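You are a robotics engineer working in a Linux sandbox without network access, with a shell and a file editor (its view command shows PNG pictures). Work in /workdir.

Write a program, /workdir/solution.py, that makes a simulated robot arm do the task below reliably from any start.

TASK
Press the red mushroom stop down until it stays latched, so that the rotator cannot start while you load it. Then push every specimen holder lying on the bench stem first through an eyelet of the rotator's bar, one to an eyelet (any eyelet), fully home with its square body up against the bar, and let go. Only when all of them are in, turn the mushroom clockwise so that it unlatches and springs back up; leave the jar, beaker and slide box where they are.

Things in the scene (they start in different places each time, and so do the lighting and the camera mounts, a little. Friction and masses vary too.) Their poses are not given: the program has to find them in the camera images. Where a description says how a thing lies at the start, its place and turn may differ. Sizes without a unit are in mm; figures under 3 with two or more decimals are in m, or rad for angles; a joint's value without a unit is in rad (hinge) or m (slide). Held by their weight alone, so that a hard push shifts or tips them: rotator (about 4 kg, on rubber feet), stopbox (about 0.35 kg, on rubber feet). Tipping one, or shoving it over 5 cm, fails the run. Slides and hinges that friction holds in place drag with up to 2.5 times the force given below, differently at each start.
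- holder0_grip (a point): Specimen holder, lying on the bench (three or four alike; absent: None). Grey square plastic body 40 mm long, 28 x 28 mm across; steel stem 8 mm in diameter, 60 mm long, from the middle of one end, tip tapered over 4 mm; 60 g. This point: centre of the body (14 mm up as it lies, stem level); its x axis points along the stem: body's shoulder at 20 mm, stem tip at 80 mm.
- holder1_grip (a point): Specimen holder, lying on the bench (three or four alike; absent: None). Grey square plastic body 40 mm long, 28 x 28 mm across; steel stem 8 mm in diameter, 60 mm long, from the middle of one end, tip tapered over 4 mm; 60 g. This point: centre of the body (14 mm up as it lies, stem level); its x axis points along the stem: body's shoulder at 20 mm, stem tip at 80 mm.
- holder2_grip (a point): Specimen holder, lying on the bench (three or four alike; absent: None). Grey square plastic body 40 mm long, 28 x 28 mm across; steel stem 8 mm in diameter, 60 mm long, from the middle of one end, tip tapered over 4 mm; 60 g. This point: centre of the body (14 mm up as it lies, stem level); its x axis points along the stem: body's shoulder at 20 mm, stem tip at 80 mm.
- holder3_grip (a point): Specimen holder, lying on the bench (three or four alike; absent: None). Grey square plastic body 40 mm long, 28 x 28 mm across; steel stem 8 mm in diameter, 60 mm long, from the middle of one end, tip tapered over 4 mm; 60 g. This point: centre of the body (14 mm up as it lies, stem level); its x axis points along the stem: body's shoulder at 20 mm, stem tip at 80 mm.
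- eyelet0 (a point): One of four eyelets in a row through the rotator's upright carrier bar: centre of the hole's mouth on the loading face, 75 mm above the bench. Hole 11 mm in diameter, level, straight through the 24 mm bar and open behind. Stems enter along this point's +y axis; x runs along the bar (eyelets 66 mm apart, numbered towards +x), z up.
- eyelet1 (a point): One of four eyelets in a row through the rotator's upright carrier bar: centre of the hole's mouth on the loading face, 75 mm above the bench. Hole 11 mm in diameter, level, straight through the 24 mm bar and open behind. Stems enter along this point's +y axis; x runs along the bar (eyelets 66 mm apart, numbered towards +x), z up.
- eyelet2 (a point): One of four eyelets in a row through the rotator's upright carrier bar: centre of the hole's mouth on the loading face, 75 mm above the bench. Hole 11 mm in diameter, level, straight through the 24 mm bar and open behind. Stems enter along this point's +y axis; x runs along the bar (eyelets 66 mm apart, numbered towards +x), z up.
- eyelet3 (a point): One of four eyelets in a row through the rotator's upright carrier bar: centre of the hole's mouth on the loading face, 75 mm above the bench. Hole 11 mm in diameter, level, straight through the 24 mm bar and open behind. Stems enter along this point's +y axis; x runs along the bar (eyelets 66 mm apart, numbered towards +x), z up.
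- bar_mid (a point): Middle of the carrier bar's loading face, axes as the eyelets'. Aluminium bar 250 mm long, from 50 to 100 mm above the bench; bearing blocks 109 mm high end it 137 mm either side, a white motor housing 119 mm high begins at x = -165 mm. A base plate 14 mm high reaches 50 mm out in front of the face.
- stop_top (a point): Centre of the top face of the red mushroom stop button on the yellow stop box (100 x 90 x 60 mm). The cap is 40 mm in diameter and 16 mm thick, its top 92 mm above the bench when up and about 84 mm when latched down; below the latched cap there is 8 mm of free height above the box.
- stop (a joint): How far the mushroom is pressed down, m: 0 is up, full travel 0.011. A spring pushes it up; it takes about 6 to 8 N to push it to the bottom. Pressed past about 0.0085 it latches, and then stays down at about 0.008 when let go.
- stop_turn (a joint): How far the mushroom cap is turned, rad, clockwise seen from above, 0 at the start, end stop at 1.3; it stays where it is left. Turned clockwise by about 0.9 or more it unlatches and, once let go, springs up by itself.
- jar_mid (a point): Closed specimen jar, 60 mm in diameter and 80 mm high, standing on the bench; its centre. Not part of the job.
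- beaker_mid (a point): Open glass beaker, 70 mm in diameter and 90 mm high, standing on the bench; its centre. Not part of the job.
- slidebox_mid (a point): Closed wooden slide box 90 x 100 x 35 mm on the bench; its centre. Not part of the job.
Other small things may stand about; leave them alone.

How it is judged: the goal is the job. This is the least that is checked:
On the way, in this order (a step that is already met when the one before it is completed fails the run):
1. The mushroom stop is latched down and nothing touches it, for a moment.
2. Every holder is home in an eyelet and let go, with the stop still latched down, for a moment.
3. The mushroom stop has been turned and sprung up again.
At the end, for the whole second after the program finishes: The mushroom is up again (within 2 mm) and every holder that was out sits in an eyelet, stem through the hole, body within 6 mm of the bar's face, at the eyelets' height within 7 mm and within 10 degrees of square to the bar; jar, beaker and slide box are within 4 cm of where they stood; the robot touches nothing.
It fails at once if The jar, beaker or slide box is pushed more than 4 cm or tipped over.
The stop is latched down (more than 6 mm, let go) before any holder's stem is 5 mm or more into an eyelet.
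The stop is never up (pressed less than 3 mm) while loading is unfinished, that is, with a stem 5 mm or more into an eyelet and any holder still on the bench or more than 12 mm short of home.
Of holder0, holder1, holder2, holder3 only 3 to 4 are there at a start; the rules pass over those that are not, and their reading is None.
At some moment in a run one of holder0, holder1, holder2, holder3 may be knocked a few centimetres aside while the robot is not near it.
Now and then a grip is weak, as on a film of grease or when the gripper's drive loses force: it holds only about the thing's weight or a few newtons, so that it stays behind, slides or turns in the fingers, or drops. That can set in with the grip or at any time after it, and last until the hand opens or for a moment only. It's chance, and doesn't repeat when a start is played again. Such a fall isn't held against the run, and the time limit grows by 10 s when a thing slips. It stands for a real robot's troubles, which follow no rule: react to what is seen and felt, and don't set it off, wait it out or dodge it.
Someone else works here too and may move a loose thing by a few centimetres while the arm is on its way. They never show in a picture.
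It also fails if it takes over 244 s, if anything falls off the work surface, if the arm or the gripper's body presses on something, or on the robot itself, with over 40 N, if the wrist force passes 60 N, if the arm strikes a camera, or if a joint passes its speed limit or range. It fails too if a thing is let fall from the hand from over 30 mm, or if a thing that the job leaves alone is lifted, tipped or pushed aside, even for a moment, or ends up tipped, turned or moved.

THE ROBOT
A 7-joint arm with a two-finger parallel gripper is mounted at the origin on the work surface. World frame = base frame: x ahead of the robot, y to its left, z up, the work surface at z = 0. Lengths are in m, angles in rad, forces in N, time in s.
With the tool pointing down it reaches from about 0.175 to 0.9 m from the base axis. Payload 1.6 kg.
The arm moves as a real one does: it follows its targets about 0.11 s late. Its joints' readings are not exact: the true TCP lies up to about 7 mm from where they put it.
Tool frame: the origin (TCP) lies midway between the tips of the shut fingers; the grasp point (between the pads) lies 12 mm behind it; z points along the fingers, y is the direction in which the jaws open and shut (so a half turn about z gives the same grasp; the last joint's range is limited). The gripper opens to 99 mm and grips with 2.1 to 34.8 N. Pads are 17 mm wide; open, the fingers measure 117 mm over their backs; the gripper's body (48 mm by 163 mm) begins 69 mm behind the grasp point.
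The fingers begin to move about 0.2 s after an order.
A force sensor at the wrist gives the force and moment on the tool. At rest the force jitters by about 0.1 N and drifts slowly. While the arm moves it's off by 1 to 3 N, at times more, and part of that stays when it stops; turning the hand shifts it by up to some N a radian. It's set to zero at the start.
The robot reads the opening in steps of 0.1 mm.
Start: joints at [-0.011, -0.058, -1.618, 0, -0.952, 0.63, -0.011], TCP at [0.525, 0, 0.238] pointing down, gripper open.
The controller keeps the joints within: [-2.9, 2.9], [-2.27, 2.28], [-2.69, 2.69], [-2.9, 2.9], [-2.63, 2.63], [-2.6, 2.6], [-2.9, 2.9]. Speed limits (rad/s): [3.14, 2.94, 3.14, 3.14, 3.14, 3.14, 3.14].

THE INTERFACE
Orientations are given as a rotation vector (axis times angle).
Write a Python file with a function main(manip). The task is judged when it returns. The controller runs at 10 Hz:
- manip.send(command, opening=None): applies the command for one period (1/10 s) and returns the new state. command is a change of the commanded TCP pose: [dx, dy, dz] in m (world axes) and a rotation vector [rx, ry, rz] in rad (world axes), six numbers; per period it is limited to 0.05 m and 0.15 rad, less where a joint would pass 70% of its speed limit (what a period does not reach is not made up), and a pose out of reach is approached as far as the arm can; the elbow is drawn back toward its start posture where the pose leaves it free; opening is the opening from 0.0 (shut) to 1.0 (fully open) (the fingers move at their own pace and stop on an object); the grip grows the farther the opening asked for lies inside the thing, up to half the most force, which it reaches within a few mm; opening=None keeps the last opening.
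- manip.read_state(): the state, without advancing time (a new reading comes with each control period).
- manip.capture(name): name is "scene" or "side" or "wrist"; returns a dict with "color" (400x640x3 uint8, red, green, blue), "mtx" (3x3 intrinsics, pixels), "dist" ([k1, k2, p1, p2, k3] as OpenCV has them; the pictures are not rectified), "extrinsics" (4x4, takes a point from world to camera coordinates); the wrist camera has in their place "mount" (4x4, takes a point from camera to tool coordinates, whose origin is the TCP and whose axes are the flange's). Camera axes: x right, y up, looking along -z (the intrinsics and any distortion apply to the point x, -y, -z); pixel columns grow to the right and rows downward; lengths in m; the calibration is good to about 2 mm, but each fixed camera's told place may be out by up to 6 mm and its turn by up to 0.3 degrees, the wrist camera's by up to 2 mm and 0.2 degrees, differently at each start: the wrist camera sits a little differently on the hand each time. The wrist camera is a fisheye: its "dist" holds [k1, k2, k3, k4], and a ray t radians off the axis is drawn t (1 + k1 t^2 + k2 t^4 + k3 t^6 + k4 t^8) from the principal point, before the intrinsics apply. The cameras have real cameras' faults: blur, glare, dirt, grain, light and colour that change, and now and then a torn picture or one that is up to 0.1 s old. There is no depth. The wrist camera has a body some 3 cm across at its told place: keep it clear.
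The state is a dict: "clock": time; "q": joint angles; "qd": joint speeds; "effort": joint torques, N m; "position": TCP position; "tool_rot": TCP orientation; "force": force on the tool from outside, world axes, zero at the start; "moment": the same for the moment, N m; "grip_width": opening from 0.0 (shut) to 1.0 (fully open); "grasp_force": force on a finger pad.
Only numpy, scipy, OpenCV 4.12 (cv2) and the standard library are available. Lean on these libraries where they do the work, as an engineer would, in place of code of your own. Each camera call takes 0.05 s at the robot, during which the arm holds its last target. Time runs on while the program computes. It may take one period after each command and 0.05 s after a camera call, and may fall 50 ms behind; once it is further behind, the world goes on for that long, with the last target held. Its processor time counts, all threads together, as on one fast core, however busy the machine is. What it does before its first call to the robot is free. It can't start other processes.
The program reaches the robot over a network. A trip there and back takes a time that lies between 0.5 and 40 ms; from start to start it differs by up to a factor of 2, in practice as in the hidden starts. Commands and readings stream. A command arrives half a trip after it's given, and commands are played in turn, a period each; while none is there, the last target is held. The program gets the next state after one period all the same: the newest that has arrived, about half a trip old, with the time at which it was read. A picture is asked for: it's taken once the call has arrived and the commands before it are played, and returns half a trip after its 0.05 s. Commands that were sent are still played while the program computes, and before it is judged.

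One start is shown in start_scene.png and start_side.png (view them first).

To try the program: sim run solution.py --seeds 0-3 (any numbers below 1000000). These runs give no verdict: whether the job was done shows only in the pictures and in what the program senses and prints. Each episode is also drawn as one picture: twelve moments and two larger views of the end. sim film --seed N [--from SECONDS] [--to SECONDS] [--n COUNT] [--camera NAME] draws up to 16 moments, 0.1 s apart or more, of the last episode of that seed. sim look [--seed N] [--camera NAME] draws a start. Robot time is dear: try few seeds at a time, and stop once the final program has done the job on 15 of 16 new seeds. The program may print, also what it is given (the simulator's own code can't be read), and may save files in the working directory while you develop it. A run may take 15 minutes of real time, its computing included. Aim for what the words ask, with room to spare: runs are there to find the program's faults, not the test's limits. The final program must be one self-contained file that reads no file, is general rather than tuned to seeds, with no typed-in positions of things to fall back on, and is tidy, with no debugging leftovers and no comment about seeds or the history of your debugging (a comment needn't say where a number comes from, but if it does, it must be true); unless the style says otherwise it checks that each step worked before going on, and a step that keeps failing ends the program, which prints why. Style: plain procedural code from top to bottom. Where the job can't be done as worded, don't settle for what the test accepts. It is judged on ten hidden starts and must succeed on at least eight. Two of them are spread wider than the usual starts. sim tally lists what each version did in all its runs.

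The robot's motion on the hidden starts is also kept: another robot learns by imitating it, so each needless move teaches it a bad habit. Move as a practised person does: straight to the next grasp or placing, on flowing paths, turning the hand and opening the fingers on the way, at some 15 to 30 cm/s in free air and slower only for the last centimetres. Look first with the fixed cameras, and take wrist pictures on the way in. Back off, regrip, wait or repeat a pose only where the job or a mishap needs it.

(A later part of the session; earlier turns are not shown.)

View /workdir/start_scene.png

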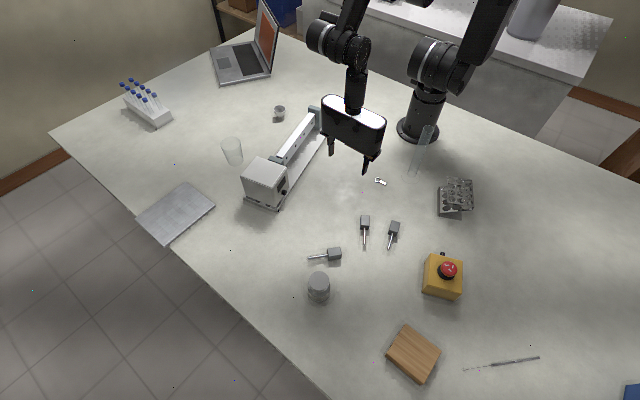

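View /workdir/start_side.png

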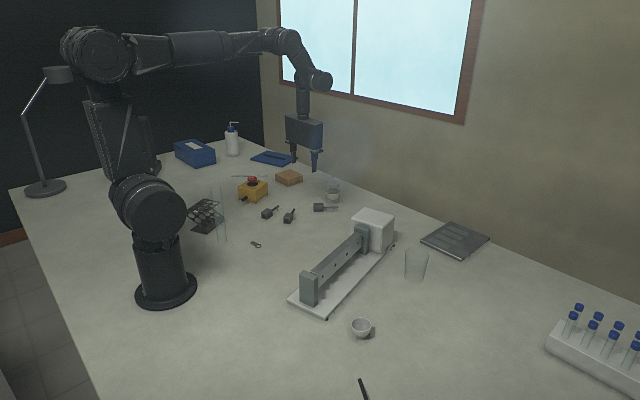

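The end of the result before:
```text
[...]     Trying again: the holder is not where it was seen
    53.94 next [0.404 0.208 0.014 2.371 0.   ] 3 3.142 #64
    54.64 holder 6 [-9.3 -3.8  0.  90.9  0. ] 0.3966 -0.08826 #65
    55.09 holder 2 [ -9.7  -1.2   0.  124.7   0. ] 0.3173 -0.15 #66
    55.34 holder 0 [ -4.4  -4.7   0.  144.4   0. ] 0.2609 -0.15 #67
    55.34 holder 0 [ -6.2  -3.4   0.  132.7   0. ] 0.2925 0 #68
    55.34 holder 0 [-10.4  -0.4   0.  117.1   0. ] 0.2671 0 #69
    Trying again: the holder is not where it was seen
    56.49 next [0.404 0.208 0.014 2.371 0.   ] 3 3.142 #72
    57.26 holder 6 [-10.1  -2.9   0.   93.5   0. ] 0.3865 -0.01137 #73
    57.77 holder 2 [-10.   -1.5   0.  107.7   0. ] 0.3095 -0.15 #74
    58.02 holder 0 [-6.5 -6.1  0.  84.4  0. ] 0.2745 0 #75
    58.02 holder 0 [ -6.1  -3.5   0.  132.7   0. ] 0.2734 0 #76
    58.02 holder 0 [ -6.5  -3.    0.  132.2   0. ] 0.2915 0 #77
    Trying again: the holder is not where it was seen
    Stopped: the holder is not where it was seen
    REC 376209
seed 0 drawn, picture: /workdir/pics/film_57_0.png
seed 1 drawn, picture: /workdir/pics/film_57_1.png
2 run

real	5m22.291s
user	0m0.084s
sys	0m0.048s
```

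```bash
cd /workdir; cat > v.py <<'E'
import dev,pickle,sys
from dev import *
from u import mos,br
np.set_printoptions(precision=3,suppress=True,linewidth=200)
dev.TRACE=lambda *a:None
_c={}
def rec(s):
    if s not in _c:_c.clear();_c[s]=pickle.load(open(f'd/r{s}.pkl','rb'))
    return _c[s]
def V(s,k):return make_view(*rec(s)[1][k][:4])
def g3(x):return np.dstack([np.clip(x,0,255).astype(np.uint8)]*3)
E
python3 -c "
from v import *
L=[]
for s,k in ((0,7),(0,8),(0,10),(0,19),(0,20),(1,7),(1,9),(1,41),(1,43),(1,18)):
    v=V(s,k);c=np.s_[40:345,220:400]
    for im in (br(v['color']),g3(128+v['warmth']*800),g3(np.linalg.norm(v['edges'][0],axis=2)*350),g3(np.linalg.norm(edge_field(v['log'],.02),axis=2)*300)):L.append(cv2.resize(im[c],None,fx=1.3,fy=1.3))
mos(L,8,'a')
print('\n'.join([t for t in rec(0)[2] if ' in ' in t][:22]))
print([(round(p[5]['clock']-p[4]['clock'],3),round(1e3*np.linalg.norm(p[5]['position']-p[4]['position']),1)) for p in rec(0)[1][:20]])
"
```

View /workdir/pics/a.png

```text
11.72   in -7.227 -7.227 0 0 0 #10
11.93   in -3.613 -6.871 0.3305 -0.09403 -0.1412 #10
12.03   in -1.613 -4.25 -0.1768 0.04473 -0.4438 #10
12.12   in 0.3865 -1.713 0.03484 -0.1367 -0.2298 #10
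12.22   in 2.387 0.3986 0.2133 0.1468 -0.1354 #10
12.32   in 4.387 2.404 0.3991 0.2365 -0.2157 #10
12.43   in 6.387 4.422 0.3849 0.2751 -0.3668 #10
12.53   in 9.311 6.549 0.6428 0.4704 -0.1416 #10
12.62   in 14.18 9.589 0.5232 0.5908 0.02864 #10
12.72   in 22.18 14.62 0.546 0.7 0.2713 #10
12.82   in 30.18 22.23 0.3722 0.8812 0.1743 #10
12.93   in 38.18 30.46 0.05045 0.8033 0.1152 #10
13.03   in 46.18 38.53 -0.08734 0.7775 0.2972 #10
13.12   in 53.09 46.38 0.2868 1.337 0.8019 #10
13.22   in 56.55 52.98 -0.02796 1.345 0.46 #10
13.32   in 58.27 56.68 0.04467 1.067 0.3436 #10
13.43   in 59.77 58.42 0.5931 1.132 0.462 #10
13.53   in 61.27 59.76 0.5489 1.222 0.1259 #10
13.62   in 62.77 60.49 5.155 0.48 0.7195 #10
18.77   in -9.734 -9.734 0 0 0 #16
18.93   in -5.734 -9.44 0.5008 -0.1146 -0.3582 #16
19.03   in -2.867 -6.513 0.03288 0.1004 -0.05666 #16
[(0.05, np.float64(0.0)), (0.1, np.float64(0.0)), (0.15, np.float64(0.0)), (0.058, np.float64(9.6)), (0.05, np.float64(1.6)), (0.05, np.float64(11.0)), (0.05, np.float64(8.2)), (0.05, np.float64(0.9)), (0.05, np.float64(0.0)), (0.058, np.float64(9.8)), (0.05, np.float64(0.4)), (0.05, np.float64(0.0)), (0.05, np.float64(10.4)), (0.05, np.float64(8.1)), (0.05, np.float64(0.0)), (0.05, np.float64(8.4)), (0.058, np.float64(0.4)), (0.05, np.float64(0.0)), (0.05, np.float64(10.8)), (0.05, np.float64(8.1))]
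```

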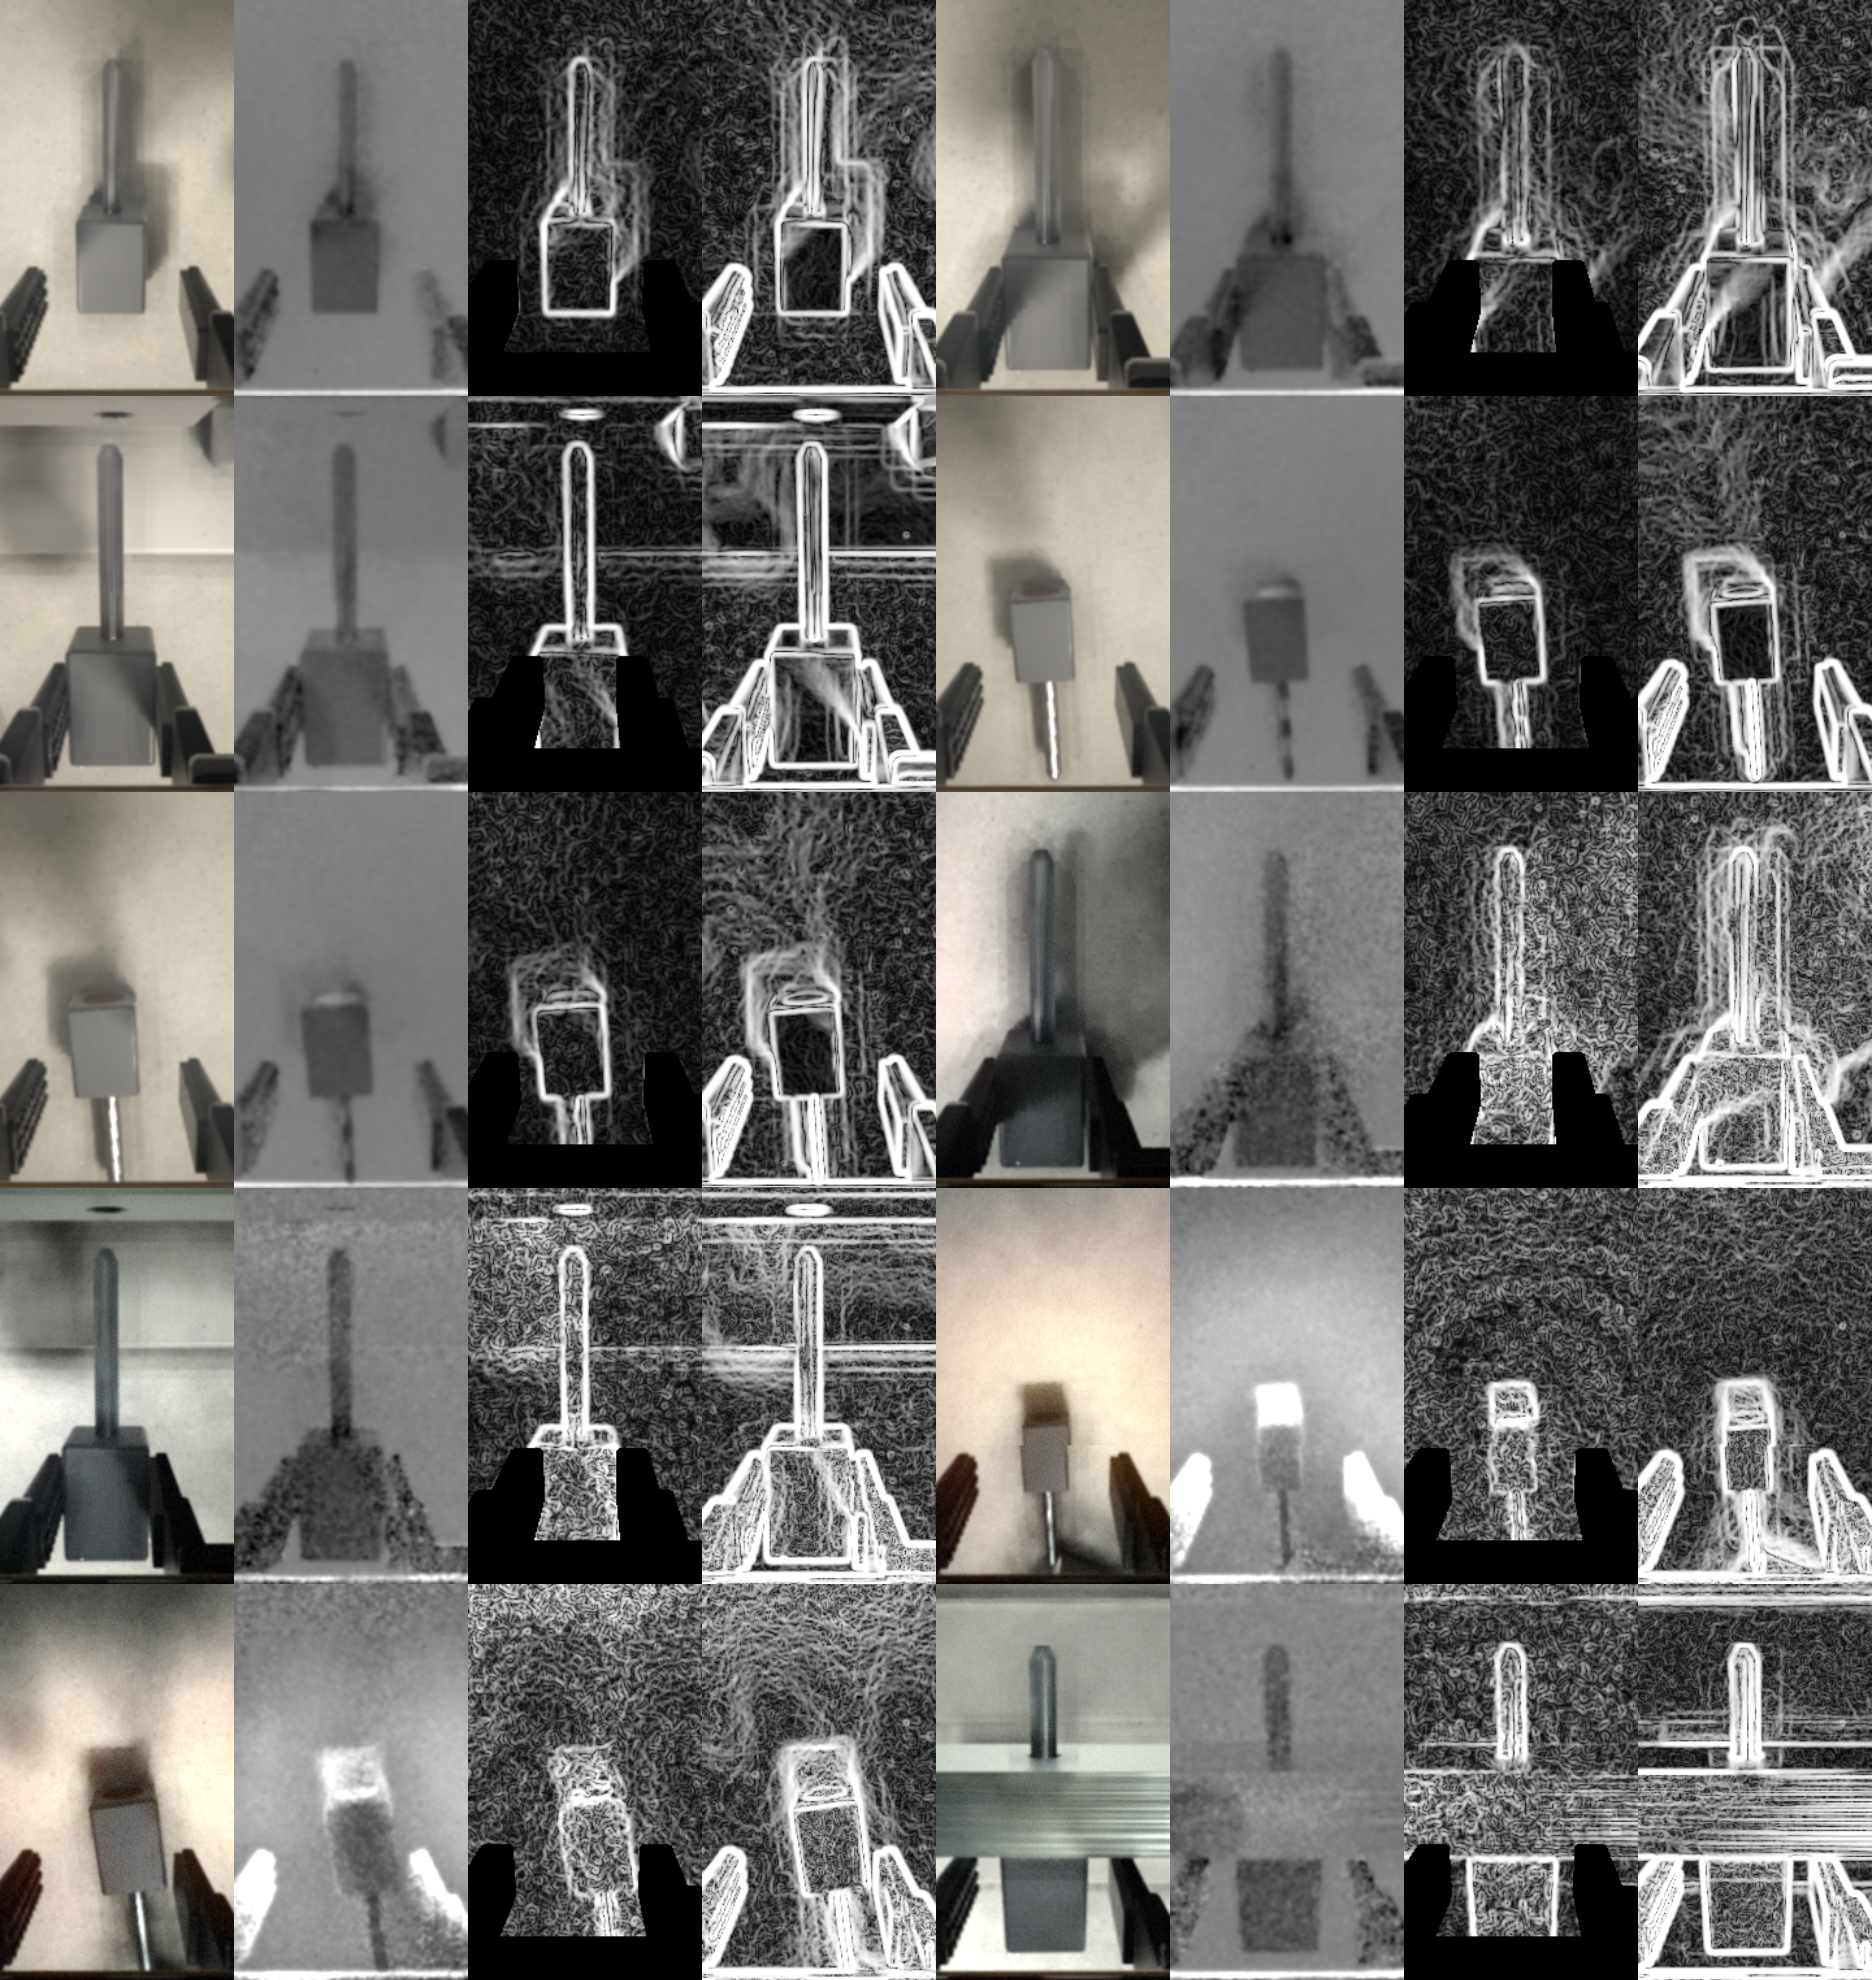

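```bash
cd /workdir; python3 - <<'E'
s=open('dev.py').read()
a=s.index('    # Holders are a little bluer');b=s.index('    coloured =')
s=s[:a]+'''    if name == "wrist":
        # From close by, shadows are softer than real edges, and not bluish like the holders.
        edges = dict(fine=edge_field(log - 0.7 * cv2.GaussianBlur(log, (11, 11), 2.5), 0.02),
                     hue=edge_field(warmth, 0.012),
                     coarse=edge_field(cv2.GaussianBlur(log + 3 * warmth, (11, 11), 2.5), 0.03))
    else:
        edges = dict.fromkeys(("fine", "coarse"), edge_field(log, 0.06))
'''+s[b:]
s=s.replace("edges=[fine, coarse],","edges=edges,").replace('edges=[cv2.copyTo(e, clear) for e in view["edges"]])','\n                edges={kind: cv2.copyTo(field, clear) for kind, field in view["edges"].items()})').replace("clear=clear, \n","clear=clear,\n")
s=s.replace("poses, blurred=False)",'poses, kinds=("fine",))').replace("rounds=4, blurred=False",'rounds=4, kinds=("fine",)').replace("poses, blurred)","poses, kinds)").replace("blurred=True",'["coarse"]')
a=s.index('    slopes = cv2.remap(view');b=s.index('def grid')
s=s[:a]+'''    u, v, scores = u / w, v / w, 0
    for kind in kinds:
        slopes = cv2.remap(view["edges"][kind], u, v, cv2.INTER_LINEAR)
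        per_edge = slopes.reshape(len(poses), -1) @ model["weights"]
        scores += np.maximum(per_edge, -per_edge * np.where(model["is_rim"], 0.3, 1)).sum(1)
    return scores


'''+s[b:]
s=s.replace('view["edges"][0]','view["edges"]["fine"]')
s=s.replace('0.025, 0], 8, 1)','0.025, 0], 8, 1, BOTH)').replace('[0.0006, 0.0006, 0, 0.012, 0])','[0.0006, 0.0006, 0, 0.012, 0], 2, 4, BOTH)').replace("DOUBT = ",'BOTH = ("fine", "hue")\nDOUBT = ',1)
s=s.replace('''    edges = cv2.copyTo(edge_field(view["log"], 0.02), view["clear"])
    view, origin = dict(relative(view, frame(pose)), edges=[edges]), np.zeros(5)''','''    view, origin = relative(view, frame(pose)), np.zeros(5)''')
s=s.replace("(24, 82, -81)","(24, 82, -89)").replace("(-15, side * inner, -81), (15, side * (inner + 36), -68)","(-16, side * inner, -89), (16, side * (inner + 34), -75)").replace("(-13, side * inner, -70), (13, side * (inner + 11), -40)","(-13, side * inner, -75), (13, side * (inner + 10), -40)")
s=s.replace("        cv2.polylines(clear, [hull], True, 0, 3)\n","        cv2.polylines(clear, [hull], True, 0, 2)\n")
open('dev.py','w').write(s)
E
cat > t5.py <<'E'
from v import *
L=[]
def tl(p,f):
    T=p[2].copy();a,b=p[4],p[5];T[:3,3]+=f*(b['position']-a['position'])
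    ra,rb=Rotation.from_rotvec(a['tool_rot']),Rotation.from_rotvec(b['tool_rot']);T[:3,:3]=(Rotation.from_rotvec(f*(rb*ra.inv()).as_rotvec())*ra).as_matrix();return T
def show(v,p,txt):
    im=br(v['color']);c=project(v['P'],p[:3]+.03*heading(p[3]))
    for x in project(v['P']@frame(p),holder_model(v,p,.002)['points']):cv2.circle(im,tuple(np.round(x).astype(int).tolist()),0,(255,0,0))
    im=cv2.getRectSubPix(im,(160,280),c);cv2.putText(im,txt,(0,12),0,.45,(0,0,255));L.append(im)
if __name__=='__main__':
  for s,h,ks in ((0,[.562,.067,-.42],(5,6,7)),(0,[.548,-.022,4.77],(12,13)),(0,[.67,.217,1.62],(18,19,20,26,27,28)),(1,[.511,-.113,.26],(5,6,13,14)),(1,[.688,.122,4.61],(19,20,21)),(1,[.544,.2,4.63],(26,27,28)),(1,[.399,.204,2.5],(41,42,43,49,50,51))):
    for k in ks:
        p=rec(s)[1][k];H=np.array([*h[:2],.014,h[2],0]);o=[]
        for f in (-1,0,1):
            v=make_view(p[0],p[1],tl(p,f),p[3]);q,sc=track_holder(v,H);o+=[((q-H)[[0,1,3]]*1e3).round(1),'%.2f'%sc]
        print(s,k,*o,'%.2f'%evidence(v,q));show(v,q,f'{s} {k}')
  for s,ks in ((0,(8,9,10,14,15,16)),(1,(7,8,9,16,17,23,24,30,31))):
    for k in ks:
        v=V(s,k);N=np.eye(4);N[:3,:3]=POINTING_DOWN.as_matrix();N[2,3]=-.006
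        o,sc=fit_held(v,v['tool']@N);print(s,k,(o*1e3).round(1),sc)
        if k in(10,16,17,24,31):show(relative(v,v['tool']@N),o,'held')
  mos(L,12,'a')
E
python3 t5.py
```

View /workdir/pics/a.png

```text
0 5 [ 0.6  2.5 -1.6] 0.54 [ 1.3 -8.4 -9.4] 0.53 [  6.4 -11.5 -86.9] 0.34 -0.15
0 6 [-1.7  3.5 -6.5] 0.70 [ 0.5 -0.2 -2.6] 0.69 [-0.7 -1.4 -1.7] 0.58 -0.10
0 7 [ 0.3 -0.8  6.5] 0.66 [0.2 0.  2.6] 0.66 [ 0.4  1.  -7.4] 0.66 -0.05
0 12 [-4.9 -9.9  2.9] 0.71 [-0.4 -1.2 14.9] 0.70 [ 4.   7.2 29.3] 0.68 0.21
0 13 [ 1.2  2.2 -4.3] 0.75 [ 0.5 -1.1  5.5] 0.77 [-0.2 -4.4  4.6] 0.64 0.10
0 18 [ -4.1 -11.5  -5.1] 0.66 [-0.4 -3.2  4.3] 0.67 [3.  6.5 7.7] 0.67 -0.05
0 19 [ 0.2  3.3 -7.2] 0.82 [-0.1  0.   0. ] 0.82 [-0.7 -3.7  2.2] 0.68 -0.12
0 20 [ 0.  -1.   7.2] 0.73 [ 0.5 -1.5  2.2] 0.74 [ 0.7 -1.9  1. ] 0.72 -0.15
0 26 [-0.1  0.5 -9.8] 0.78 [ 1.  -0.1 -1.7] 0.79 [ 1.3 -0.8  0. ] 0.78 0.13
0 27 [  0.    4.2 -12. ] 0.73 [0.1 0.  7.2] 0.72 [-0.2 -4.3 13. ] 0.66 -0.09
0 28 [-0.5  0.5 13. ] 0.70 [ 0.1 -1.  17.3] 0.67 [ 0.4 -0.4 19.2] 0.66 -0.15
1 5 [ -0.7   5.9 -12. ] 0.73 [-1.8 -1.9 -9.4] 0.73 [-2.5 -9.6 -9.1] 0.72 0.19
1 6 [-1.  -0.6 -9.4] 0.78 [ -7.2  -1.8 -12. ] 0.67 [ 2.8  0.8 -6.9] 0.67 0.05
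1 13 [-2.4 -1.8 20.7] 0.78 [-0.7 -1.1  9.1] 0.74 [-4.2 -1.7  2.6] 0.73 0.31
1 14 [-1.9  0.  -4.3] 0.85 [-0.8 -0.   3.1] 0.79 [-6.6 -2.6 24. ] 0.63 -0.15
1 19 [-2.2 -2.4 11.7] 0.79 [5.  5.1 4.5] 0.77 [10.3 11.5 31.1] 0.54 -0.15
1 20 [  1.6   2.5 -11.7] 0.94 [ 0.3 -0.2  5.5] 0.89 [0.  0.5 0. ] 0.72 0.29
1 21 [1.3 1.  0.3] 0.90 [0.1 0.  4.3] 0.88 [-0.8 -1.3  0.5] 0.85 0.45
1 26 [-0.4 -7.1 -2.9] 0.84 [-0.1 -0.1 -8.4] 0.82 [  0.1   7.1 -10.3] 0.76 0.40
1 27 [1.  4.1 4.6] 0.85 [-0.5  0.3  4.6] 0.83 [-1.2  4.1  5.5] 0.69 0.16
1 28 [-0.1  2.3  4.3] 0.89 [-0.6  0.8  2.9] 0.87 [-1.2 -0.6  7.4] 0.84 0.30
1 41 [  1.5  -4.4 -13. ] 0.85 [ -0.7   0.7 -27.6] 0.91 [ -2.5   5.7 -37. ] 0.89 0.14
1 42 [-0.5  0.5  9.4] 0.86 [ 1.5 -2.4  6.5] 0.73 [-1.1 -1.3 17.3] 0.63 -0.02
1 43 [-1.8  0.7  9.4] 0.78 [-1.4  0.1  5.1] 0.75 [-1.  -0.3  7.4] 0.71 0.15
1 49 [-1.7 -0.1  0. ] 0.90 [-0.4 -0.6  0. ] 0.88 [-0.5  0.   0. ] 0.85 0.31
1 50 [-1.7  2.   7.2] 0.88 [ 0.  -0.7  6.5] 0.83 [ 2.5 -3.7  7.2] 0.72 0.38
1 51 [-1.8  0.6  1.7] 0.77 [-1.3  0.3  0. ] 0.73 [-1.2  0.1 -2.6] 0.69 0.09
0 8 [  0.2  -1.4   0.   -2.2 -28.2] 0.29188512375112624
0 9 [ -5.2   0.   -1.3   2.5 116.4] 0.44171397073077967
0 10 [ -4.1  -0.5   0.1   7.3 105. ] 0.472120209177956
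0 14 [  -0.     1.3   -0.6   -8.7 -110.4] 0.277579002501443
0 15 [ -5.1   0.1  -1.3  -8.7 108.6] 0.38310942367388634
0 16 [-1.5 -0.1 -1.9 -1.7 36.8] 0.5558165285270661
1 7 [ -1.8   1.9   0.5   0.7 166.8] 0.3820171972271055
1 8 [ -2.3   1.9  -0.8   0.7 192.8] 0.5345645762514323
1 9 [-5.1  1.7 -1.9 -7.  81.4] 0.5360242320923134
1 16 [ -4.6   1.8  -0.8   3.4 181. ] 0.5690904106304515
1 17 [ -4.5   1.9  -0.5  -7.3 135. ] 0.5616391908726655
1 23 [  0.3   0.5   0.5  -0.2 140. ] 0.542086290102452
1 24 [ -2.6   0.2  -1.9  -0.9 -21. ] 0.5888618500437588
1 30 [ -3.8  -0.1  -0.3   8.7 149.2] 0.5318698246032
1 31 [ -4.6   0.4  -1.3  -4.1 103.6] 0.5529973452212289
```

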